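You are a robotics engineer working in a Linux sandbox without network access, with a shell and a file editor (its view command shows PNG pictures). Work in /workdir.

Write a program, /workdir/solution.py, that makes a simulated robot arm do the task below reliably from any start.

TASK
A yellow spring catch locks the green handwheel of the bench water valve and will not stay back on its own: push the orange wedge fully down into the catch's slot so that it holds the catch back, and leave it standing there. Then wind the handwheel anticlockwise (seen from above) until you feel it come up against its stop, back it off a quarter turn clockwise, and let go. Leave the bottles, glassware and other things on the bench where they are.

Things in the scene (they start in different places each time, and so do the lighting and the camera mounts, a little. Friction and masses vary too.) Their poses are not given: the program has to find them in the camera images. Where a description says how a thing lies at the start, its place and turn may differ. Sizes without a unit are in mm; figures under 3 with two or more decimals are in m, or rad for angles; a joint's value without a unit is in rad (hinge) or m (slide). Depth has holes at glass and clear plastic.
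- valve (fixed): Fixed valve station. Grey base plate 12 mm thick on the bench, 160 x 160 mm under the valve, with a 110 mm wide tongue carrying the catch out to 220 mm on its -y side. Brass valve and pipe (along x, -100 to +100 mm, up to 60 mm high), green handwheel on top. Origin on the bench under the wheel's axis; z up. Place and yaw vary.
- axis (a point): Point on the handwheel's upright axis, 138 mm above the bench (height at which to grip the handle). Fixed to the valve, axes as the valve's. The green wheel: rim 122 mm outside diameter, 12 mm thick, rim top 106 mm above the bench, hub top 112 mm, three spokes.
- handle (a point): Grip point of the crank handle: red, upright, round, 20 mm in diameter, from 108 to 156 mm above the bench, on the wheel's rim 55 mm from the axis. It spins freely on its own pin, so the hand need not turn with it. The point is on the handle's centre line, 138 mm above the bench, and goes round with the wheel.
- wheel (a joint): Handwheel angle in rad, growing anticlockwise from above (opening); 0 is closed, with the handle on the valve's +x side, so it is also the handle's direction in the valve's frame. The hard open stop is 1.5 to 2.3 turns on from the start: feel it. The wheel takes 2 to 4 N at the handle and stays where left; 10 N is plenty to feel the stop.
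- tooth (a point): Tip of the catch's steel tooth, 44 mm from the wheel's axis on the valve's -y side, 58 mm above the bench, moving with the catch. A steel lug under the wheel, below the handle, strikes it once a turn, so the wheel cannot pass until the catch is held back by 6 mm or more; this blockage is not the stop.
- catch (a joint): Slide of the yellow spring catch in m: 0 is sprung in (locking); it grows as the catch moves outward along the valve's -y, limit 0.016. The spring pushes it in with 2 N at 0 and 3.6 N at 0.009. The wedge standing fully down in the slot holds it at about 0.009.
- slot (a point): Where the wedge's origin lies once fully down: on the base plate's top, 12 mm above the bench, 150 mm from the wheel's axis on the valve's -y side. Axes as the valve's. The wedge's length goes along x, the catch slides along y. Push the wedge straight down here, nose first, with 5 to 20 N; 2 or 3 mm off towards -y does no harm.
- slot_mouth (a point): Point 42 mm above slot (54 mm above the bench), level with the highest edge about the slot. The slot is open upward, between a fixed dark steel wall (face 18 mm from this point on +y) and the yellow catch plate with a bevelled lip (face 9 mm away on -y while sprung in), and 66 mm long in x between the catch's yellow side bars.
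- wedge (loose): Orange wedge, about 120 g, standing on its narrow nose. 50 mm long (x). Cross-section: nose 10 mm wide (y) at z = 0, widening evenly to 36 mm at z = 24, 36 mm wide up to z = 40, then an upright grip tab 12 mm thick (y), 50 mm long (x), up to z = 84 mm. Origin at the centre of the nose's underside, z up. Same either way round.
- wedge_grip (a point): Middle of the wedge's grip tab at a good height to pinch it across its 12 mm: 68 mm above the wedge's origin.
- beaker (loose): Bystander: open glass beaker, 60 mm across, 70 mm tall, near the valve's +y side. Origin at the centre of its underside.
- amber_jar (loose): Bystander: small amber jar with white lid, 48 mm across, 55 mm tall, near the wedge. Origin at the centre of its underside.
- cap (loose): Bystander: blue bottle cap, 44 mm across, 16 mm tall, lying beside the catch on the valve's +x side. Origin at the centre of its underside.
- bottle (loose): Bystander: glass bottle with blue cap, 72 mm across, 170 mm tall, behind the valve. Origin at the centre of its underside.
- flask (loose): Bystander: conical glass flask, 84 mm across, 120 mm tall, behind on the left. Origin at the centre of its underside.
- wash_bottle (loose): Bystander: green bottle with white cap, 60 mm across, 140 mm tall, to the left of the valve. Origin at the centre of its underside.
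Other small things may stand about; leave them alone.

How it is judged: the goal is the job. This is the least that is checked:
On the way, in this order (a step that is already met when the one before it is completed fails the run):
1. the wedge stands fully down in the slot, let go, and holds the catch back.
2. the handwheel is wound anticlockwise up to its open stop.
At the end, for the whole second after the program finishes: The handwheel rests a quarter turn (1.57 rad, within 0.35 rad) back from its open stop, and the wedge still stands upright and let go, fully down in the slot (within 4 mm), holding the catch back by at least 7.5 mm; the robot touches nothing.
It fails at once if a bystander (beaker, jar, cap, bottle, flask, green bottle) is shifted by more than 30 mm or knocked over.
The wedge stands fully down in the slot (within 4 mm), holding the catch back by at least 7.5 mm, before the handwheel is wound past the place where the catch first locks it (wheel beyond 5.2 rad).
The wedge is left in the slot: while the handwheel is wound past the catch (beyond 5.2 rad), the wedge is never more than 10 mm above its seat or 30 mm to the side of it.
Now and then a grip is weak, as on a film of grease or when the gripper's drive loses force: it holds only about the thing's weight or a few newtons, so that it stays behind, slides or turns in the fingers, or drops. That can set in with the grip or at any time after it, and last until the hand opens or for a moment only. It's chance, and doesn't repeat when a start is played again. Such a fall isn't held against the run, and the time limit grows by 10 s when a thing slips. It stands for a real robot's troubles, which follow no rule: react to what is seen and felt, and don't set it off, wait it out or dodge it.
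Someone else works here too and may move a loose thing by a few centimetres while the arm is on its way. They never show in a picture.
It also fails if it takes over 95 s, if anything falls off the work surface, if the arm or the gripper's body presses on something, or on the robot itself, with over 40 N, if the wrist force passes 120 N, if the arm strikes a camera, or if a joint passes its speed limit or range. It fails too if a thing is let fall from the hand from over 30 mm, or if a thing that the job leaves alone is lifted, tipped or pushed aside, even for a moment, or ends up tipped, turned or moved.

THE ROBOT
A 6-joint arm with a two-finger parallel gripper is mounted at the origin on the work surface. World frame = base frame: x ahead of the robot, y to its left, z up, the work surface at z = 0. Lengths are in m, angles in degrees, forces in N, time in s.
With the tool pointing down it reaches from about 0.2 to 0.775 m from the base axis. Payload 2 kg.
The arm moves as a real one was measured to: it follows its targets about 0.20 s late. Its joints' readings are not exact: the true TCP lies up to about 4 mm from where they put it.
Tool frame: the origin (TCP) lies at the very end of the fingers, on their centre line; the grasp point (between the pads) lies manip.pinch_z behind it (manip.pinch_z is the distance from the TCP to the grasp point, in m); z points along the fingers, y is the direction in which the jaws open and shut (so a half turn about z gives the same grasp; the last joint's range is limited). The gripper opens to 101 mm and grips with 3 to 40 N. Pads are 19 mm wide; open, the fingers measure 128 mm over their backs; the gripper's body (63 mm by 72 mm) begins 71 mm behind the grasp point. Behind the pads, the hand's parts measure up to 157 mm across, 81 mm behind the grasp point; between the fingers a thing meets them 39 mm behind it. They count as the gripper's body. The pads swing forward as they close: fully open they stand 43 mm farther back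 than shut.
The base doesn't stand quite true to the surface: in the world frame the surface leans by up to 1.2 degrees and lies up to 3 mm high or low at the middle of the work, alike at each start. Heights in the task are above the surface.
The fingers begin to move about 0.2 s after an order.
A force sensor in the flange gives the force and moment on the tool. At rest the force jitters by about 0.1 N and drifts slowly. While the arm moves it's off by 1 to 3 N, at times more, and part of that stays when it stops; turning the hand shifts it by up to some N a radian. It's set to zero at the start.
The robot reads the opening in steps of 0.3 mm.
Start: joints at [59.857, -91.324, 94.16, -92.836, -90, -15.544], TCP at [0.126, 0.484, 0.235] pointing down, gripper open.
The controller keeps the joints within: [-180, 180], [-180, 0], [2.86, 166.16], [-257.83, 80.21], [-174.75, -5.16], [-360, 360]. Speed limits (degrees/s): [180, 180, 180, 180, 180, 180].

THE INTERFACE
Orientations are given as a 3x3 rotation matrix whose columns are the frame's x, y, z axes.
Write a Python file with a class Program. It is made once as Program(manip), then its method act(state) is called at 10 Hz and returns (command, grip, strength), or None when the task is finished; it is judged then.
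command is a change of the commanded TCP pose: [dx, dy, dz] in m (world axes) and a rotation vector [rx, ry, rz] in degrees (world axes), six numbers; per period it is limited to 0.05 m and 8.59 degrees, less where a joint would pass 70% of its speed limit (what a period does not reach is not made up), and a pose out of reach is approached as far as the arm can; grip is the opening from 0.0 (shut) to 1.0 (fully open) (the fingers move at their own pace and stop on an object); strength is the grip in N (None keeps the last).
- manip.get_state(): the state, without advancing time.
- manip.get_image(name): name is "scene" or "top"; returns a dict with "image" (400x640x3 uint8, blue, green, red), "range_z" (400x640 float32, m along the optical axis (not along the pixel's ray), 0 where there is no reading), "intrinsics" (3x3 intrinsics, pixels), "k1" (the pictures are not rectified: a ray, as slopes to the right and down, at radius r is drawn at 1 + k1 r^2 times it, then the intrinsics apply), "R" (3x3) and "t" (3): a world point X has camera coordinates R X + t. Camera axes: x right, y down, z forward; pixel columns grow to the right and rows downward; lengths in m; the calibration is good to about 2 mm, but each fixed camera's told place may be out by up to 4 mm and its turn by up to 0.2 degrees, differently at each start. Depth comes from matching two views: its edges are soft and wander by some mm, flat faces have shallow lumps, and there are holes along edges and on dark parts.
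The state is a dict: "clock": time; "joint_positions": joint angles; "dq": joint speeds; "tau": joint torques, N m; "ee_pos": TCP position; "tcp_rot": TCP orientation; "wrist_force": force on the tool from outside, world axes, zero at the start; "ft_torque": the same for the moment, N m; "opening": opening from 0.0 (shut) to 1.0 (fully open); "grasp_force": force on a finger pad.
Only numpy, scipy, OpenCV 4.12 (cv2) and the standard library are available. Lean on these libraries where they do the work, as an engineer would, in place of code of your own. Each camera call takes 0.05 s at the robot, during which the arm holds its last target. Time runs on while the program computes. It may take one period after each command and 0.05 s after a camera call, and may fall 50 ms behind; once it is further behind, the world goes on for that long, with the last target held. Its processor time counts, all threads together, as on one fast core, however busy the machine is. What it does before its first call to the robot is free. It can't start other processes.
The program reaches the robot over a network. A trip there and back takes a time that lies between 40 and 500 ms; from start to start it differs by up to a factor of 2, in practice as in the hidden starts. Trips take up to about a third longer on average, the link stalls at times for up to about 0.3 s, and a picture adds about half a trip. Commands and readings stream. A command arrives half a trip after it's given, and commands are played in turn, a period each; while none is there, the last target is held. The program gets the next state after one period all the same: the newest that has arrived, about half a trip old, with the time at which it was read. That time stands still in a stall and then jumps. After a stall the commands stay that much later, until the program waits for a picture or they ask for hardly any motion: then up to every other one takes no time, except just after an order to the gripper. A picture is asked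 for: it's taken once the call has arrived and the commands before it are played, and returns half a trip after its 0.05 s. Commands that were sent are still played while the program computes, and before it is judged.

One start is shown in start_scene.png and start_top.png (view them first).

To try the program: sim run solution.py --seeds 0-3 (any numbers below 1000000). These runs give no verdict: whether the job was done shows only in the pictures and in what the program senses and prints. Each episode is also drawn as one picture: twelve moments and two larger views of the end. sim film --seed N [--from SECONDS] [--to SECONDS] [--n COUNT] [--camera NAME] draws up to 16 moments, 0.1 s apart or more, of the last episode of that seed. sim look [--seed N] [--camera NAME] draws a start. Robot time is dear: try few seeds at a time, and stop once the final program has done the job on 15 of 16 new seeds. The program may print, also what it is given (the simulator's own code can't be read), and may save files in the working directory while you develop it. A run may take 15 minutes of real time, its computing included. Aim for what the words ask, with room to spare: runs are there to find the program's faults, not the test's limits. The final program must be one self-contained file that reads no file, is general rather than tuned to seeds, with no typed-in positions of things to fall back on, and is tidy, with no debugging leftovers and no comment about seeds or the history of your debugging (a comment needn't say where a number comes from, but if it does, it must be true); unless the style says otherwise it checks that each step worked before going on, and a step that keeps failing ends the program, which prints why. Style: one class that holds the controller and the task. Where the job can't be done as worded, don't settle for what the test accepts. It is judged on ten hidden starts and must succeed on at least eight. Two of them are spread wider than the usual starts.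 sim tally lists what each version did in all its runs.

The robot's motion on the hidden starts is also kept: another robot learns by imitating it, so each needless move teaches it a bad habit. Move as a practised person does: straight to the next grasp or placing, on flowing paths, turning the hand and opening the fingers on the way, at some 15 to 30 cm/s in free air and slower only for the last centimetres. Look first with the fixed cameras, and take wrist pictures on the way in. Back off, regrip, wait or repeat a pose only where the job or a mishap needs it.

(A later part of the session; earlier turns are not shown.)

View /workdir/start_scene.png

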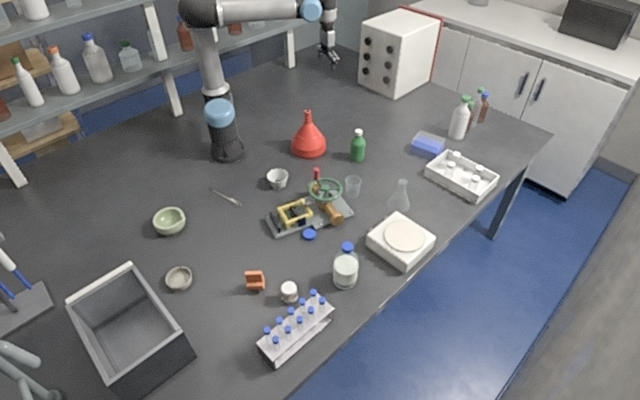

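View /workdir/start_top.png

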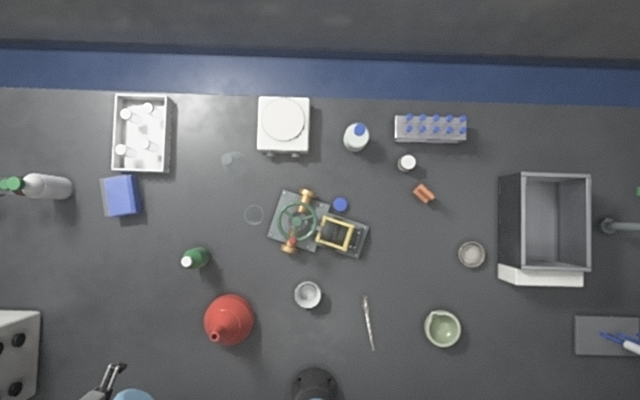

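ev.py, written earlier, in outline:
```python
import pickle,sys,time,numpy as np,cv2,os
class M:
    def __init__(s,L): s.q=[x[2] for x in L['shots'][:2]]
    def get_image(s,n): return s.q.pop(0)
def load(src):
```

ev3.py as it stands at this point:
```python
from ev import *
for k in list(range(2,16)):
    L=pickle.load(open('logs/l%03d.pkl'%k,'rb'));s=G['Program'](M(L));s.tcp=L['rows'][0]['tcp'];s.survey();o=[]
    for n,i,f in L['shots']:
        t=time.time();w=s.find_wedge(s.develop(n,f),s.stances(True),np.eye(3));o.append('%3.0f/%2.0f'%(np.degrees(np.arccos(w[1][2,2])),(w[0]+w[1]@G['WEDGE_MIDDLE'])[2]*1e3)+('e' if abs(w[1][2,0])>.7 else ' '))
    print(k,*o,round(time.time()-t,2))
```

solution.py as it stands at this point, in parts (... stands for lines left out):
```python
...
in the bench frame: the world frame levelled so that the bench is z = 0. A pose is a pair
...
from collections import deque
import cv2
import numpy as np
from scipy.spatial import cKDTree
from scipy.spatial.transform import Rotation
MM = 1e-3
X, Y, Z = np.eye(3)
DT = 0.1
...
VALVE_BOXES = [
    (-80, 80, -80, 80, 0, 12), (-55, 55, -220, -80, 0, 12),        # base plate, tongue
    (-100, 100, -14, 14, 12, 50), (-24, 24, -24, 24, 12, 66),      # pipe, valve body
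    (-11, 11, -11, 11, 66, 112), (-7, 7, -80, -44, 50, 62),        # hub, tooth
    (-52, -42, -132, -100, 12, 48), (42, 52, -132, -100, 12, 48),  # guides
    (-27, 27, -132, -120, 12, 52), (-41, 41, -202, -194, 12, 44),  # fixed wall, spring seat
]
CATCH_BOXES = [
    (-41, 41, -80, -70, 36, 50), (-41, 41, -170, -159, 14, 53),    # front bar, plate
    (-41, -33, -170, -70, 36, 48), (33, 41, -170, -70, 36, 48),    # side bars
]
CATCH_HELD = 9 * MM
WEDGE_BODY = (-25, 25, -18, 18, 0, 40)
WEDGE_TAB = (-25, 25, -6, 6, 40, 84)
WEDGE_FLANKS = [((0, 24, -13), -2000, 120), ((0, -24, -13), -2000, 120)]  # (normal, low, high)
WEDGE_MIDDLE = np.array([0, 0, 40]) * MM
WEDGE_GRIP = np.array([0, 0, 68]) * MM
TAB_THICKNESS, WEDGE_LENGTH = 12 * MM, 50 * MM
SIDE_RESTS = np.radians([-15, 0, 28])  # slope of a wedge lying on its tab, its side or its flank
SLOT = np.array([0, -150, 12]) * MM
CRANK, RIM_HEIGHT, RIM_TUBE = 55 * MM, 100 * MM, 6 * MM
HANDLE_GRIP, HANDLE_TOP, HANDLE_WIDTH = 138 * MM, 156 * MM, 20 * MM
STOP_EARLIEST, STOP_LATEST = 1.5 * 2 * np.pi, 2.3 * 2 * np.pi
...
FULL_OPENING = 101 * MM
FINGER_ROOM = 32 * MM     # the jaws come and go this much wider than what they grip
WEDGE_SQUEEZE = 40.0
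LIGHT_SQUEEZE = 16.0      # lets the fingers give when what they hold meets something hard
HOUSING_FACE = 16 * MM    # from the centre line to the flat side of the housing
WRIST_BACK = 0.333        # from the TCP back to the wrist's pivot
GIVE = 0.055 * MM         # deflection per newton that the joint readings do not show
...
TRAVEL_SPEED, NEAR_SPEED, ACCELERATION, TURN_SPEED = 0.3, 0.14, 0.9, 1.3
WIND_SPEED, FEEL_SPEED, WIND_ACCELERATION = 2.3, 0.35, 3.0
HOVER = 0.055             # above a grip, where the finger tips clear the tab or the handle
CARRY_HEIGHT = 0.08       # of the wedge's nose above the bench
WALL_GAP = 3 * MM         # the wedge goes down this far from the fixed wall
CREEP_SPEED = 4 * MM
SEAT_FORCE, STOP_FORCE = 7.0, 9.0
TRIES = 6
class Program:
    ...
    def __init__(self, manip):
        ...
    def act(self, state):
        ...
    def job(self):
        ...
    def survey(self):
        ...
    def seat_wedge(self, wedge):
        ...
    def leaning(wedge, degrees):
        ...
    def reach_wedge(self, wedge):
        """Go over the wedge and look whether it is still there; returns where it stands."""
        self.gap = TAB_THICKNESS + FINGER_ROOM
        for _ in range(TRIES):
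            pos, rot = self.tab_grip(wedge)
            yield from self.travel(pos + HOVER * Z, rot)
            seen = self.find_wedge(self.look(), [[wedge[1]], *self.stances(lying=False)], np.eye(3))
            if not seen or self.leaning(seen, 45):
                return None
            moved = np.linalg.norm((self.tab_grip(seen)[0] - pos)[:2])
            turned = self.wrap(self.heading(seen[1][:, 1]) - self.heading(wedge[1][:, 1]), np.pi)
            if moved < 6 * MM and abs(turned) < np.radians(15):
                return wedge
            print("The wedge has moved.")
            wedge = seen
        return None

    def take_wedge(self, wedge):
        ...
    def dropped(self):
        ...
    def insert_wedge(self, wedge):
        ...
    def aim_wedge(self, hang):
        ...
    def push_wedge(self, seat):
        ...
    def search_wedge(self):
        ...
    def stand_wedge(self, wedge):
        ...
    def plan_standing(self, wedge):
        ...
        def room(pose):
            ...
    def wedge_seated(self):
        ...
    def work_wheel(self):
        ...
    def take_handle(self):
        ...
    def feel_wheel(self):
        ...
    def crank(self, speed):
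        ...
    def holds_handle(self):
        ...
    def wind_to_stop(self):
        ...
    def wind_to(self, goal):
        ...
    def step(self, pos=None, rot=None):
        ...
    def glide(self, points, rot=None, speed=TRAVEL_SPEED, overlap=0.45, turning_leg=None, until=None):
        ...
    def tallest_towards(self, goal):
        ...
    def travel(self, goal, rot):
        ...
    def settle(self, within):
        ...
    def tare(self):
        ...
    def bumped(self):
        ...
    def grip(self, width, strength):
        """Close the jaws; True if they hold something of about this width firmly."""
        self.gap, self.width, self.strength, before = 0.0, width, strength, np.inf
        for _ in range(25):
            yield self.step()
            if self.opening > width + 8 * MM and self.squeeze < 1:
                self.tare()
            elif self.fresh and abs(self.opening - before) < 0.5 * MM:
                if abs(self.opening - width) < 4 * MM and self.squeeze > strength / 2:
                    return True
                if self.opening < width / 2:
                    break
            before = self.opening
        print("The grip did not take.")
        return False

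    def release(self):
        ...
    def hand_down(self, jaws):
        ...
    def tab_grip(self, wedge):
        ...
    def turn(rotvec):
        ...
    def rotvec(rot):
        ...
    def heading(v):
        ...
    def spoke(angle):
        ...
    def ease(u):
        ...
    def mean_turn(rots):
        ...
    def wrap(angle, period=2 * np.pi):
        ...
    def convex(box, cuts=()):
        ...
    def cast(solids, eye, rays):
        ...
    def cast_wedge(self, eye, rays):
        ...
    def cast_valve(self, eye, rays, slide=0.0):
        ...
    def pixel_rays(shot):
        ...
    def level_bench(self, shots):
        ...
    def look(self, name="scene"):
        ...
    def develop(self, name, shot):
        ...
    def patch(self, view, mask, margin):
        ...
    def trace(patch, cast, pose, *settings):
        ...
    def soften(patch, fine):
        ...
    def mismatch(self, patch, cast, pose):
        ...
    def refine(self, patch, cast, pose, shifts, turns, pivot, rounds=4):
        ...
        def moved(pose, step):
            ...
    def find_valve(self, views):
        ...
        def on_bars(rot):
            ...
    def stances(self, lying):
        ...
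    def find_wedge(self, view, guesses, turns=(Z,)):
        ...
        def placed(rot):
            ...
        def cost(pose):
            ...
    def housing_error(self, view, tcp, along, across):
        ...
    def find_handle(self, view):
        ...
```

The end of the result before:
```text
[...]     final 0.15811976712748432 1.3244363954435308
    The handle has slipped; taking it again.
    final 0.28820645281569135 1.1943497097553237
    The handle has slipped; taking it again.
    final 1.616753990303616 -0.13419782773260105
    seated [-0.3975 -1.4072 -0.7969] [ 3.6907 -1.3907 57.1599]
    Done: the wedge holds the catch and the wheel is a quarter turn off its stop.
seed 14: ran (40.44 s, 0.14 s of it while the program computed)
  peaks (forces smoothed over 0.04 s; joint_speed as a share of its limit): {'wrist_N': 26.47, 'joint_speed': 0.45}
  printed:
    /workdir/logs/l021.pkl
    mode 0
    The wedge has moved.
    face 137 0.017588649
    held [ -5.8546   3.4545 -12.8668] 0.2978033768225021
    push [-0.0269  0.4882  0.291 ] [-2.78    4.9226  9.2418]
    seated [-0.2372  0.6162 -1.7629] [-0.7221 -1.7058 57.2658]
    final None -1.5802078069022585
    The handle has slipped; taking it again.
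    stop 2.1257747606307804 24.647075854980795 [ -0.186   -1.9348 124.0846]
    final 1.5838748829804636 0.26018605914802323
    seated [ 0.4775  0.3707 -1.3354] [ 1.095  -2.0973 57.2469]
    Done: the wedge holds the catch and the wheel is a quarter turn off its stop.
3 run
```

```bash
cd /workdir; cat > ev4.py <<'E'
from ev import *
for k in list(range(2,14))+[20,21,22]:
    L=pickle.load(open('logs/l%03d.pkl'%k,'rb'));s=G['Program'](M(L));s.tcp=L['rows'][0]['tcp'];s.survey();o=[]
    for n,i,f in L['shots'][:5]:
        v=s.develop(n,f);p=v['points'];m=v['orange']&(abs(p[...,2]-.11)<.12)&(p[...,0]>.1)&(np.hypot(p[...,0],p[...,1])<.85)
        c,l,st,_=cv2.connectedComponentsWithStats(m.astype('u1'));a=np.sort(np.r_[0,st[1:,4]])[::-1];o.append((int(a[0]),int(a[1])))
    h=[]
    for n,i,f in L['shots'][:2]+L['shots'][-2:-1]:
        v=s.develop(n,f);p=v['points'][v['red']]-s.valve_seen[n][0];h.append(int(((abs(np.hypot(p[:,0],p[:,1])-.055)<.02)&(p[:,2]>.115)&(p[:,2]<.165)).sum()))
    p=s.develop('top',L['shots'][0][2])['points'].reshape(-1,3);rim=p[abs(p[:,2]-.1)<.012];e=np.arange(-.8,.8,.004)
    g=np.histogram2d(rim[:,0],rim[:,1],[e,e])[0].clip(0,1);r=np.hypot(*np.mgrid[-22:23,-22:23])*.004;ring=abs(r-.055)<.006;em=(abs(r-.032)<.012)|(abs(r-.076)<.01)
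    sc=cv2.filter2D(g,-1,ring/ring.sum()-em/em.sum());i,j=np.unravel_index(sc.argmax(),sc.shape);b=sc.max();sc[i-10:i+10,j-10:j+10]=0
    print(k,o,h,round(b,2),round(sc.max(),2),'z',round(max(x['pos'][2] for x in L['rows'][:40])-s.tcp[2],3))
E
python3 ev4.py
python3 - <<'E'
p=open('/workdir/solution.py').read()
def sub(a,b):
    global p
    assert p.count(a)==1,(p.count(a),a); p=p.replace(a,b)
sub('moved < 6 * MM','moved < 7 * MM')
sub('''self.strength, before = 0.0, width, strength, np.inf
''','''self.strength = 0.0, width, strength
        before, still = np.inf, 0
''')
sub('''                if self.opening < width / 2:
                    break''','''                still += 1
                if self.opening < width / 2 or still > 3:
                    break''')
open('/workdir/solution.py','w').write(p)
E
cp solution.py sol_dbg.py; sed -i '/#DBG/d' solution.py; cat solution.py; awk 'length>115' solution.py
```

```text
2 [(305, 8), (349, 21), (337, 15), (232, 34), (191, 16)] [43, 33, 51] 0.55 0.25 z 0.0
3 [(268, 5), (227, 18), (241, 15), (173, 17), (151, 12)] [32, 36, 39] 0.65 0.24 z 0.021
4 [(259, 1), (308, 22), (340, 6), (236, 18), (194, 8)] [26, 30, 47] 0.7 0.21 z 0.016
5 [(296, 0), (393, 2), (389, 3), (273, 4), (224, 5)] [34, 34, 47] 0.63 0.22 z 0.018
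6 [(292, 0), (378, 6), (381, 5), (299, 4), (218, 4)] [39, 31, 69] 0.64 0.2 z 0.0
7 [(260, 1), (313, 5), (304, 5), (161, 6), (197, 2)] [28, 39, 39] 0.64 0.24 z 0.018
8 [(248, 0), (217, 2), (215, 1), (224, 6), (214, 2)] [39, 26, 30] 0.67 0.23 z 0.0
9 [(265, 1), (263, 2), (259, 4), (203, 7), (210, 9)] [41, 37, 52] 0.69 0.21 z 0.015
10 [(243, 0), (318, 2), (325, 1), (230, 3), (191, 0)] [41, 47, 57] 0.67 0.24 z 0.0
11 [(251, 7), (305, 1), (294, 1), (238, 13), (251, 0)] [30, 35, 37] 0.59 0.23 z 0.0
12 [(272, 0), (305, 0), (318, 0), (188, 0), (168, 0)] [32, 32, 15] 0.67 0.22 z 0.017
13 [(293, 0), (295, 1), (322, 0), (227, 3), (171, 5)] [27, 35, 41] 0.67 0.23 z 0.021
20 [(241, 2), (345, 4), (354, 0), (206, 3), (178, 2)] [40, 36, 46] 0.65 0.25 z 0.0
21 [(237, 0), (354, 6), (334, 7), (340, 7), (284, 8)] [39, 51, 56] 0.71 0.21 z 0.0
22 [(228, 4), (249, 0), (241, 0), (192, 3), (189, 1)] [38, 37, 47] 0.63 0.23 z 0.0
"""Wedge the valve's spring catch back, wind the handwheel to its stop and back it off a quarter turn.

Things are found by rendering their shapes and matching them to the depth pictures. All work is done
in the bench frame: the world frame levelled so that the bench is z = 0. A pose is a pair
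(position, rotation matrix). Units are m, rad, N and s.
"""
from collections import deque

import cv2
import numpy as np
from scipy.spatial import cKDTree
from scipy.spatial.transform import Rotation

MM = 1e-3
X, Y, Z = np.eye(3)
DT = 0.1

# Shapes in their own frames. Boxes are (x0, x1, y0, y1, z0, z1) in mm.
VALVE_BOXES = [
    (-80, 80, -80, 80, 0, 12), (-55, 55, -220, -80, 0, 12),        # base plate, tongue
    (-100, 100, -14, 14, 12, 50), (-24, 24, -24, 24, 12, 66),      # pipe, valve body
    (-11, 11, -11, 11, 66, 112), (-7, 7, -80, -44, 50, 62),        # hub, tooth
    (-52, -42, -132, -100, 12, 48), (42, 52, -132, -100, 12, 48),  # guides
    (-27, 27, -132, -120, 12, 52), (-41, 41, -202, -194, 12, 44),  # fixed wall, spring seat
]
CATCH_BOXES = [
    (-41, 41, -80, -70, 36, 50), (-41, 41, -170, -159, 14, 53),    # front bar, plate
    (-41, -33, -170, -70, 36, 48), (33, 41, -170, -70, 36, 48),    # side bars
]
CATCH_HELD = 9 * MM
WEDGE_BODY = (-25, 25, -18, 18, 0, 40)
WEDGE_TAB = (-25, 25, -6, 6, 40, 84)
WEDGE_FLANKS = [((0, 24, -13), -2000, 120), ((0, -24, -13), -2000, 120)]  # (normal, low, high)
WEDGE_MIDDLE = np.array([0, 0, 40]) * MM
WEDGE_GRIP = np.array([0, 0, 68]) * MM
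TAB_THICKNESS, WEDGE_LENGTH = 12 * MM, 50 * MM
SIDE_RESTS = np.radians([-15, 0, 28])  # slope of a wedge lying on its tab, its side or its flank
SLOT = np.array([0, -150, 12]) * MM
CRANK, RIM_HEIGHT, RIM_TUBE = 55 * MM, 100 * MM, 6 * MM
HANDLE_GRIP, HANDLE_TOP, HANDLE_WIDTH = 138 * MM, 156 * MM, 20 * MM
STOP_EARLIEST, STOP_LATEST = 1.5 * 2 * np.pi, 2.3 * 2 * np.pi

# The hand.
FULL_OPENING = 101 * MM
FINGER_ROOM = 32 * MM     # the jaws come and go this much wider than what they grip
WEDGE_SQUEEZE = 40.0
LIGHT_SQUEEZE = 16.0      # lets the fingers give when what they hold meets something hard
HOUSING_FACE = 16 * MM    # from the centre line to the flat side of the housing
WRIST_BACK = 0.333        # from the TCP back to the wrist's pivot
GIVE = 0.055 * MM         # deflection per newton that the joint readings do not show

# Motion.
TRAVEL_SPEED, NEAR_SPEED, ACCELERATION, TURN_SPEED = 0.3, 0.14, 0.9, 1.3
WIND_SPEED, FEEL_SPEED, WIND_ACCELERATION = 2.3, 0.35, 3.0
HOVER = 0.055             # above a grip, where the finger tips clear the tab or the handle
CARRY_HEIGHT = 0.08       # of the wedge's nose above the bench
WALL_GAP = 3 * MM         # the wedge goes down this far from the fixed wall
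CREEP_SPEED = 4 * MM
SEAT_FORCE, STOP_FORCE = 7.0, 9.0
TRIES = 6


class Program:
    """The task is a generator that yields one command per period."""

    def __init__(self, manip):
        self.manip = manip
        self.valve_solids = [self.convex(box) for box in VALVE_BOXES]
        self.catch_solids = [self.convex(box) for box in CATCH_BOXES]
        self.wedge_solids = [self.convex(WEDGE_BODY, WEDGE_FLANKS), self.convex(WEDGE_TAB)]
        self.gap, self.strength = FULL_OPENING, WEDGE_SQUEEZE
        self.readings = deque(maxlen=5)
        self.zero = np.zeros(3)
        self.clock = -1.0
        self.cameras = {}
        self.first_shots = {name: manip.get_image(name) for name in ("top", "scene")}
        self.level_bench(self.first_shots)
        self.task = self.job()

    def act(self, state):
        self.fresh, self.clock = state["clock"] > self.clock + DT / 4, state["clock"]
        self.tcp = self.tilt @ (state["ee_pos"] - self.origin)
        self.tcp_rot = self.tilt @ state["tcp_rot"]
        self.readings.append(self.tilt @ state["wrist_force"])
        self.force = self.readings[-1] - self.zero
        self.opening, self.squeeze = state["opening"] * FULL_OPENING, state["grasp_force"]
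        try:
            return next(self.task, None)
        except RuntimeError as trouble:
            print("Giving up:", trouble)
            return None

    # ------------------------------------------------------------------ the task

    def job(self):
        self.pos, self.rot = self.tcp, self.tcp_rot
        wedge = self.survey()
        self.stop = None
        for _ in range(TRIES):
            yield from self.seat_wedge(wedge)
            if (yield from self.work_wheel()):
                if self.wedge_seated():
                    print("Done: the wedge holds the catch and the wheel is a quarter turn off its stop.")
                return
            wedge = yield from self.search_wedge()
        raise RuntimeError("the wedge does not hold the catch back")

    def survey(self):
        """Find valve, handle and wedge with both cameras; their mean is the robot's best guess."""
        views = [self.develop(name, shot) for name, shot in self.first_shots.items()]
        self.valve_seen = self.find_valve(views)
        self.axis = np.mean([pos for pos, _ in self.valve_seen.values()], axis=0)
        self.valve_rot = self.mean_turn([rot for _, rot in self.valve_seen.values()])
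        angles = [a for a in map(self.find_handle, views) if a is not None]
        if not angles:
            raise RuntimeError("the handle is not to be seen")
        self.angle = self.start_angle = np.angle(np.exp(1j * np.array(angles)).sum())
        wedges = [w for w in (self.find_wedge(view, self.stances(lying=False)) for view in views) if w]
        if not wedges:
            raise RuntimeError("the wedge is not to be seen")
        points = views[0]["points"][::2, ::2].reshape(-1, 3)
        keep = (points[:, 2] > 0.012) & (points[:, 2] < 0.22)
        for place, radius in ((wedges[0][0], 0.045), (self.tcp, 0.1)):
            keep &= np.linalg.norm((points - place)[:, :2], axis=1) > radius
        self.clutter = points[keep]
        return np.mean([pos for pos, _ in wedges], axis=0) * [1, 1, 0], wedges[0][1]

    def seat_wedge(self, wedge):
        """Pick the wedge up, push it home and let go, starting afresh after any mishap."""
        for _ in range(TRIES):
            if self.leaning(wedge, 45):
                yield from self.stand_wedge(wedge)
            else:
                wedge = yield from self.reach_wedge(wedge)
                if wedge and (yield from self.take_wedge(wedge)) and (yield from self.insert_wedge(wedge)):
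                    yield from self.release()
                    return
            wedge = yield from self.search_wedge()
        raise RuntimeError("the wedge could not be seated in the slot")

    @staticmethod
    def leaning(wedge, degrees):
        return wedge[1][2, 2] < np.cos(np.radians(degrees))

    def reach_wedge(self, wedge):
        """Go over the wedge and look whether it is still there; returns where it stands."""
        self.gap = TAB_THICKNESS + FINGER_ROOM
        for _ in range(TRIES):
            pos, rot = self.tab_grip(wedge)
            yield from self.travel(pos + HOVER * Z, rot)
            seen = self.find_wedge(self.look(), [[wedge[1]], *self.stances(lying=False)], np.eye(3))
            if not seen or self.leaning(seen, 45):
                return None
            moved = np.linalg.norm((self.tab_grip(seen)[0] - pos)[:2])
            turned = self.wrap(self.heading(seen[1][:, 1]) - self.heading(wedge[1][:, 1]), np.pi)
            if moved < 7 * MM and abs(turned) < np.radians(15):
                return wedge
            print("The wedge has moved.")
            wedge = seen
        return None

    def take_wedge(self, wedge):
        self.tare()
        if not (yield from self.glide([self.tab_grip(wedge)[0]], speed=NEAR_SPEED, until=self.bumped)):
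            print("The fingers met something on the way down to the wedge.")
            return False
        return (yield from self.grip(TAB_THICKNESS, WEDGE_SQUEEZE))

    def dropped(self):
        return self.opening < TAB_THICKNESS / 2

    def insert_wedge(self, wedge):
        """Carry the held wedge to the slot and push it home; False if it slips out of the fingers."""
        hang = self.pos[2] - wedge[0][2]
        for _ in range(3):
            over = (self.axis + self.valve_rot @ (SLOT - WALL_GAP * Y)) * [1, 1, 0] + (CARRY_HEIGHT + hang) * Z
            height = max(over[2], self.tallest_towards(over) + hang + 0.02)
            way = [np.r_[self.pos[:2], height], np.r_[over[:2], height], over]
            if (yield from self.glide(way, self.hand_down(self.valve_rot[:, 1]), until=self.dropped)):
                yield from self.settle(4 * MM)
            if not self.dropped():
                seat = yield from self.aim_wedge(hang)
                if (yield from self.push_wedge(seat)):
                    return True
            if self.dropped():
                print("The wedge has slipped out of the fingers.")
                return False
            print("The wedge did not go home.")
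        raise RuntimeError("the wedge does not go into the slot")

    def aim_wedge(self, hang):
        """See hand, wedge and slot in one picture; returns the TCP position at which the wedge is seated."""
        view = self.look()
        tcp = self.tilt @ (self.manip.get_state()["ee_pos"] - self.origin)
        along, across = self.valve_rot.T[:2]
        self.axis = self.axis - along * self.housing_error(view, tcp, along, across)
        leans = [self.turn(a * across) @ self.valve_rot for a in np.radians([0, -20, 20, -45, 45])]
        held = self.find_wedge(view, [leans], [across])
        if held and self.leaning(held, 8):
            held = self.find_wedge(self.look(), [leans], [across])
        offset, lean = -hang * Z, np.zeros(3)
        if held and np.linalg.norm(held[0] + held[1] @ WEDGE_GRIP - tcp) < 0.05:
            middle = held[0] + held[1] @ WEDGE_MIDDLE - tcp
            # The jaws centre the tab, so an offset seen across them is an error of camera or arm.
            error = across * (middle @ across)
            self.axis = self.axis - error
            if self.leaning(held, 8):
                lean = self.rotvec(self.valve_rot @ held[1].T)
            offset = self.turn(lean) @ (middle - error) - WEDGE_MIDDLE
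            # Unless it has slid, the grasp height is known better than the camera sees it.
            offset[2] = -hang if abs(offset[2] + hang) < 7 * MM else offset[2] - 2 * MM
        seat = self.axis + self.valve_rot @ (SLOT - WALL_GAP * Y) - offset
        if np.linalg.norm((seat - self.pos)[:2]) > 0.013 or lean.any():
            yield from self.glide([seat + (CARRY_HEIGHT - SLOT[2]) * Z], self.turn(lean) @ self.rot, NEAR_SPEED)
        return seat

    def push_wedge(self, seat):
        """Lower the wedge, yielding sideways to the wall, until the base plate bears the push."""
        self.tare()
        across, speed, pressed = self.valve_rot[:, 1], 0.0, 0
        for _ in range(90):
            up, side = self.force[2], self.force @ across
            pressed += up > SEAT_FORCE
            if self.dropped() or pressed > 15 or self.tcp[2] < seat[2] - 0.018:
                break
            if up > SEAT_FORCE and self.tcp[2] < seat[2] + 5 * MM and side > -0.4 * up:
                yield self.step(np.r_[self.pos[:2], self.tcp[2] - 0.2 * MM])
                return True
            if not self.fresh:
                yield self.step()
                continue
            seat = seat + across * np.clip(side - np.clip(side, -2, 7), -8, 8) * 0.05 * MM
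            speed = min(speed + 0.03, 0.08, max(3.2 * (self.pos[2] - seat[2] - MM), CREEP_SPEED))
            pace = np.clip((12 - up) / 8, -0.5, 1)
            down = DT * pace * (speed if pace > 0 else CREEP_SPEED)
            yield self.step(self.pos + (seat - self.pos) * [0.6, 0.6, 0] - down * Z)
        return False

    def search_wedge(self):
        """After a mishap: let go, draw the hand clear and find the wedge however it lies."""
        yield from self.release()
        clear = np.r_[self.pos[:2], max(self.pos[2], HANDLE_TOP + 0.02)]
        yield from self.glide([self.pos - 0.04 * self.rot[:, 2], clear], self.hand_down(self.rot[:, 1]),
                              turning_leg=1)
        yield from self.settle(2 * MM)
        for name in ("scene", "top"):
            wedge = self.find_wedge(self.look(name), self.stances(lying=True), np.eye(3))
            if wedge:
                return wedge
        raise RuntimeError("the wedge is not to be seen")

    def stand_wedge(self, wedge):
        """Take the fallen wedge with a slanting hand, turn it upright and stand it on a free spot."""
        print("The wedge has fallen over; standing it up.")
        width, pick, place = self.plan_standing(wedge)
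        self.gap = width + FINGER_ROOM
        before = pick[0] - 0.06 * pick[1][:, 2]
        yield from self.travel(before + 0.02 * Z, pick[1])
        yield from self.settle(2 * MM)
        yield from self.glide([before, pick[0] - 0.015 * pick[1][:, 2]], speed=NEAR_SPEED)
        self.tare()
        if not (yield from self.glide([pick[0]], speed=0.03, until=self.bumped)):
            yield self.step(self.tcp + 2 * MM * Z)
        if not (yield from self.grip(width, LIGHT_SQUEEZE)):
            return
        way = [np.r_[self.pos[:2], 0.15], np.r_[place[0][:2], 0.15], place[0] + 0.011 * Z]
        if not (yield from self.glide(way, place[1], turning_leg=1, until=self.dropped)):
            return
        yield from self.settle(1.5 * MM)
        self.tare()
        while self.force[2] < 3 and self.pos[2] > place[0][2] - 0.012:
            yield self.step(self.pos - 2 * CREEP_SPEED * DT * Z)
        yield self.step(np.r_[self.pos[:2], self.tcp[2]])

    def plan_standing(self, wedge):
        """Grip width and the hand's poses for picking and placing, within reach and clear of other things."""
< truncated lines 292-475 >
        beside = np.linalg.norm(near - share[:, None] * way, axis=1) < 0.05
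        return self.clutter[beside, 2].max(initial=0)

    def travel(self, goal, rot):
        """Go to a pose in an arc that clears whatever stands along the way."""
        height = max(self.pos[2], goal[2], self.tallest_towards(goal) + 0.03)
        way = [np.r_[self.pos[:2], height], np.r_[goal[:2], height], goal]
        yield from self.glide(way, rot, overlap=0.8, turning_leg=1)

    def settle(self, within):
        """Let the lagging arm arrive; if the controller has cut the motion short, make up the rest."""
        for _ in range(2):
            for _ in range(15):
                if np.linalg.norm(self.tcp - self.pos) < within:
                    return
                yield self.step()
            pos, rot = self.pos, self.rot
            self.pos, self.rot = self.tcp, self.tcp_rot
            yield from self.glide([pos], rot, NEAR_SPEED)
        raise RuntimeError("the arm does not get to where it is sent")

    def tare(self):
        self.zero = np.median(self.readings, axis=0)
        self.force = self.readings[-1] - self.zero

    def bumped(self):
        return self.force[2] > 8

    def grip(self, width, strength):
        """Close the jaws; True if they hold something of about this width firmly."""
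        self.gap, self.width, self.strength = 0.0, width, strength
        before, still = np.inf, 0
        for _ in range(25):
            yield self.step()
            if self.opening > width + 8 * MM and self.squeeze < 1:
                self.tare()
            elif self.fresh and abs(self.opening - before) < 0.5 * MM:
                if abs(self.opening - width) < 4 * MM and self.squeeze > strength / 2:
                    return True
                still += 1
                if self.opening < width / 2 or still > 3:
                    break
            before = self.opening
        print("The grip did not take.")
        return False

    def release(self):
        if self.gap == 0:
            self.gap = self.width + FINGER_ROOM
            for _ in range(2):
                yield self.step()

    def hand_down(self, jaws):
        """The hand pointing down with its jaws along a direction, by the shorter turn."""
        now = self.heading(self.rot[:, 1])
        across = self.spoke(now + self.wrap(self.heading(jaws) - now, np.pi))
        return np.c_[np.cross(Z, across), across, -Z]

    def tab_grip(self, wedge):
        pos, rot = wedge
        return pos + rot @ WEDGE_GRIP - self.manip.pinch_z * Z, self.hand_down(rot[:, 1])

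    # ------------------------------------------------------------------ geometry

    @staticmethod
    def turn(rotvec):
        return cv2.Rodrigues(np.asarray(rotvec, float))[0]

    @staticmethod
    def rotvec(rot):
        return Rotation.from_matrix(rot).as_rotvec()

    @staticmethod
    def heading(v):
        return np.arctan2(v[1], v[0])

    @staticmethod
    def spoke(angle):
        return np.array([np.cos(angle), np.sin(angle), 0])

    @staticmethod
    def ease(u):
        return u * u * (3 - 2 * u)

    @staticmethod
    def mean_turn(rots):
        return Rotation.from_matrix(rots).mean().as_matrix()

    @staticmethod
    def wrap(angle, period=2 * np.pi):
        return (angle + period / 2) % period - period / 2

    @staticmethod
    def convex(box, cuts=()):
        """A convex solid as the space between pairs of parallel planes: (normals, lows, highs)."""
        slabs = list(zip(np.eye(3), box[::2], box[1::2])) + list(cuts)
        normals, lows, highs = (np.array(column, np.float32) for column in zip(*slabs))
        return normals, lows[:, None] * MM, highs[:, None] * MM

    @staticmethod
    def cast(solids, eye, rays):
        """Depth at which each ray (3 x N) from the eye first meets a solid, inf where it misses."""
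        depth = np.full(rays.shape[1], np.inf, np.float32)
        for normals, lows, highs in solids:
            start, pace = (normals @ eye)[:, None], 1 / (normals @ rays + 1e-9)
            a, b = (lows - start) * pace, (highs - start) * pace
            enter, leave = np.minimum(a, b).max(0), np.maximum(a, b).min(0)
            depth = np.where(enter < leave, np.minimum(depth, enter), depth)
        return depth

    def cast_wedge(self, eye, rays):
        return self.cast(self.wedge_solids, eye, rays)

    def cast_valve(self, eye, rays, slide=0.0):
        """The valve's boxes, and the wheel's rim taken as a tube that is straight where a ray passes."""
        level = (RIM_HEIGHT - eye[2]) / rays[2]
        flat = eye[:2, None] + level * rays[:2]
        radius = np.hypot(*flat) + 1e-9
        off, outward = radius - CRANK, (flat * rays[:2]).sum(0) / radius
        a, b = outward ** 2 + rays[2] ** 2, off * outward
        root = b * b - a * (off ** 2 - RIM_TUBE ** 2)
        rim = np.where(root > 0, level - (b + np.sqrt(np.abs(root))) / a, np.inf)
        catch = self.cast(self.catch_solids, eye + np.float32(slide * Y), rays)
        return np.min([rim, catch, self.cast(self.valve_solids, eye, rays)], axis=0)

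    # ------------------------------------------------------------------ seeing

    @staticmethod
    def pixel_rays(shot):
        """World direction of every pixel's ray, scaled to unit depth."""
        k = shot["intrinsics"]
        rows, cols = np.indices(shot["range_z"].shape, np.float32)
        x, y = (cols - float(k[0, 2])) / float(k[0, 0]), (rows - float(k[1, 2])) / float(k[1, 1])
        drawn, stretch = x * x + y * y, 1.0
        for _ in range(5):
            stretch = 1 + float(shot["k1"]) * drawn / stretch ** 2
        return cv2.transform(cv2.merge([x / stretch, y / stretch, np.ones_like(x)]), shot["R"].T)

    def level_bench(self, shots):
        """Fit the bench in each camera, level each camera by its own fit, and the robot by their mean."""
        fits = []
        for name, shot in shots.items():
            eye, rays = -shot["R"].T @ shot["t"], self.pixel_rays(shot)
            p = (eye + rays[::3, ::3] * shot["range_z"][::3, ::3, None]).reshape(-1, 3)
            p = p[(p[:, 0] > 0.25) & (np.hypot(p[:, 0], p[:, 1]) < 0.8) & (abs(p[:, 1]) < 0.5)]
            design, plane = np.c_[p[:, :2], np.ones(len(p))], np.zeros(3)
            for band in (0.025, 0.01, 0.005, 0.004):
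                on = abs(design @ plane - p[:, 2]) < band
                plane = np.linalg.lstsq(design[on], p[on, 2], rcond=None)[0]
            tilt = self.turn([-plane[1], plane[0], 0])
            self.cameras[name] = tilt @ (eye - plane[2] * Z), cv2.transform(rays, tilt)
            fits.append(plane)
        plane = np.mean(fits, axis=0)
        self.tilt, self.origin = self.turn([-plane[1], plane[0], 0]), plane[2] * Z

    def look(self, name="scene"):
        return self.develop(name, self.manip.get_image(name))

    def develop(self, name, shot):
        """A picture's points in the bench frame, with its orange and red pixels picked out."""
        eye, rays = self.cameras[name]
        depth = shot["range_z"]
        points = rays * depth[..., None] + eye.astype(np.float32)
        blue, green, red = cv2.split(shot["image"].astype(np.float32))
        warm = (red - green > 0.15 * (red + 20)) & (depth > 0)
        hue = (green - blue) / (abs(red - blue) + 8)
        return dict(name=name, eye=eye, rays=rays, depth=depth, points=points,
                    orange=warm & (hue > 0.17) & (hue < 0.47), red=warm & (hue < 0.22))

    def patch(self, view, mask, margin):
        """The window about a mask's pixels, with its rays at twice the picture's resolution."""
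        x, y, w, h = cv2.boundingRect(mask.astype(np.uint8))
        window = np.s_[max(y - margin, 0):y + h + margin, max(x - margin, 0):x + w + margin]
        rays = cv2.resize(view["rays"][window], None, fx=2, fy=2).reshape(-1, 3).T.copy()
        depth = view["depth"][window]
        return dict(window=window, eye=view["eye"], rays=rays, depth=depth, use=depth > 0,
                    behind=-float(view["eye"][2]) / rays[2])

    @staticmethod
    def trace(patch, cast, pose, *settings):
        pos, rot = pose
        return cast(np.float32(rot.T @ (patch["eye"] - pos)), np.float32(rot.T) @ patch["rays"], *settings)

    @staticmethod
    def soften(patch, fine):
        """A traced depth as the camera would report it."""
        h, w = patch["depth"].shape
        fine = cv2.GaussianBlur(fine.astype(np.float32).reshape(2 * h, 2 * w), (0, 0), 1.2)
        return cv2.resize(fine, (w, h), interpolation=cv2.INTER_AREA)

    def mismatch(self, patch, cast, pose):
        rendered = self.soften(patch, np.minimum(self.trace(patch, cast, pose), patch["behind"]))
        return (rendered - patch["depth"])[patch["use"]]

    def refine(self, patch, cast, pose, shifts, turns, pivot, rounds=4):
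        """Move a solid along and about the given axes until its rendered depth matches the picture."""
        steps = np.array([np.r_[1.5 * MM * a, 0, 0, 0] for a in shifts]
                         + [np.r_[0, 0, 0, a] for a in turns])

        def moved(pose, step):
            rot = self.turn(step[3:]) @ pose[1]
            return pose[0] + step[:3] + (pose[1] - rot) @ pivot, rot

        for i in range(rounds):
            steps = -steps
            error = self.mismatch(patch, cast, pose)
            slope = np.transpose([self.mismatch(patch, cast, moved(pose, s)) - error for s in steps])
            weight = 1 / np.hypot(1, error / (0.015 if i < rounds / 2 else 0.005))
            amount = np.linalg.lstsq(slope * weight[:, None], -error * weight, rcond=None)[0]
            pose = moved(pose, np.clip(1.5 * amount, -3, 3) @ steps)
        return pose

    def find_valve(self, views):
        """The valve's pose in each view; the rim's ring and the catch's bars give the first guess."""
        p = views[0]["points"].reshape(-1, 3)
        cell, reach = 4 * MM, 0.8
        rim = p[abs(p[:, 2] - RIM_HEIGHT) < 0.012]
        edges = np.arange(-reach, reach, cell)
        grid = np.histogram2d(rim[:, 0], rim[:, 1], [edges, edges])[0].clip(0, 1)
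        r = np.hypot(*np.mgrid[-22:23, -22:23]) * cell
        ring, empty = abs(r - CRANK) < RIM_TUBE, (abs(r - 0.032) < 0.012) | (abs(r - 0.076) < 0.01)
        score = cv2.filter2D(grid, -1, ring / ring.sum() - empty / empty.sum())
        if score.max() < 0.3:
            raise RuntimeError("the handwheel is not to be seen")
        axis = np.r_[edges[list(np.unravel_index(score.argmax(), score.shape))] + cell / 2, 0]

        bars = p[abs(p[:, 2] - 0.047) < 0.012] - axis
        bars = bars[abs(np.hypot(bars[:, 0], bars[:, 1]) - 0.15) < 0.06]
        boxes = np.array([b for b in VALVE_BOXES + CATCH_BOXES if b[2] < -100 and b[5] > 40]) * MM

        def on_bars(rot):
            q = (bars @ rot)[:, None, :2]
            return ((q > boxes[:, [0, 2]] - MM) & (q < boxes[:, [1, 3]] + MM)).all(2).any(1).sum()

        guess = axis, max((self.turn(a * Z) for a in np.radians(np.arange(0, 360, 3))), key=on_bars)
        poses = {}
        for view in views:
            q = cv2.transform(view["points"], np.c_[guess[1].T, -guess[1].T @ guess[0]])
            near = (abs(q[..., 0]) < 0.07) & (q[..., 1] > -0.23) & (q[..., 1] < 0.07) & (q[..., 2] < 0.115)
            patch = self.patch(view, near, 0)
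            patch["use"] &= near[patch["window"]]
            guess = self.refine(patch, self.cast_valve, guess, [X, Y], [0.012 * Z], SLOT / 2)
            poses[view["name"]] = guess
        return poses

    def stances(self, lying):
        """Rotations in which the wedge can rest, grouped by what it rests on: its nose, or anything."""
        yaws = [self.turn(a * Z) for a in np.radians(np.arange(0, 360, 20))]
        tumbles = [np.pi / 2 * Y, *((np.pi / 2 - slope) * X for slope in SIDE_RESTS)] if lying else []
        return [yaws[:9], *([yaw @ self.turn(tumble) for yaw in yaws] for tumble in tumbles)]

    def find_wedge(self, view, guesses, turns=(Z,)):
        """The wedge's pose, or None if it is unseen.

        The best rotation of each group of guesses is refined about the given axes, and the best fit wins.
        """
        p, (axis, valve_rot) = view["points"], self.valve_seen[view["name"]]
        orange = view["orange"] & (abs(p[..., 2] - 0.11) < 0.12) & (p[..., 0] > 0.1) \
            & (np.hypot(p[..., 0], p[..., 1]) < 0.85)
        count, labels, stats, _ = cv2.connectedComponentsWithStats(orange.astype(np.uint8))
        if count < 2 or stats[1:, cv2.CC_STAT_AREA].max() < 40:
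            return None
        blob = labels == 1 + stats[1:, cv2.CC_STAT_AREA].argmax()
        centre, patch = p[blob].mean(0), self.patch(view, blob, 5)
        in_slot = (abs(valve_rot.T @ (centre - axis) - SLOT) < [0.03, 0.02, 0.07]).all()
        guesses = [[valve_rot]] if in_slot else guesses
        valve = self.trace(patch, self.cast_valve, (axis, valve_rot), CATCH_HELD * in_slot)
        patch["behind"] = np.minimum(patch["behind"], valve)
        patch["use"] &= blob[patch["window"]] | (patch["depth"] > self.soften(patch, patch["behind"]) - 0.012)

        def placed(rot):
            pos = centre - rot @ WEDGE_MIDDLE
            depth = self.trace(patch, self.cast_wedge, (pos, rot))
            hit = depth < patch["behind"]
            if hit.any():
                pos = pos + centre - patch["eye"] - (patch["rays"][:, hit] * depth[hit]).mean(1)
            return pos, rot

        def cost(pose):
            return np.minimum(abs(self.mismatch(patch, self.cast_wedge, pose)), 0.02).mean()

        fits = [self.refine(patch, self.cast_wedge, min(map(placed, group), key=cost),
                            [X, Y, Z], 0.05 * np.array(turns), WEDGE_MIDDLE, rounds=6) for group in guesses]
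        pos, rot = min(fits, key=cost)
        return pos + self.axis - axis, rot

    def housing_error(self, view, tcp, along, across):
        """How far off, along the pads, the camera sees the upright hand's housing."""
        side = np.sign((view["eye"] - tcp) @ along)
        shift = self.axis - self.valve_seen[view["name"]][0] - tcp
        frame = np.array([side * along, across, Z])
        q = cv2.transform(view["points"], np.c_[frame, frame @ shift]).reshape(-1, 3)
        face = q[(abs(q[:, 0]) < 0.035) & (abs(q[:, 1]) < 0.02) & (abs(q[:, 2] - 0.15) < 0.035), 0]
        return side * np.clip(np.median(face) - HOUSING_FACE, -7 * MM, 7 * MM) if len(face) > 50 else 0.0

    def find_handle(self, view):
        """The handle's direction about the wheel's axis, or None if it is unseen."""
        axis = self.valve_seen[view["name"]][0]
        p = view["points"][view["red"]] - axis
        p = p[(abs(np.hypot(p[:, 0], p[:, 1]) - CRANK) < 0.02) & (p[:, 2] > 0.115) & (p[:, 2] < 0.165)]
        if len(p) < 6:
            return None
        towards = (view["eye"] - axis - p.mean(0))[:2] / np.linalg.norm(view["eye"] - axis)
        return self.heading(np.median(p[:, :2], axis=0) - 0.3 * HANDLE_WIDTH * towards)
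```

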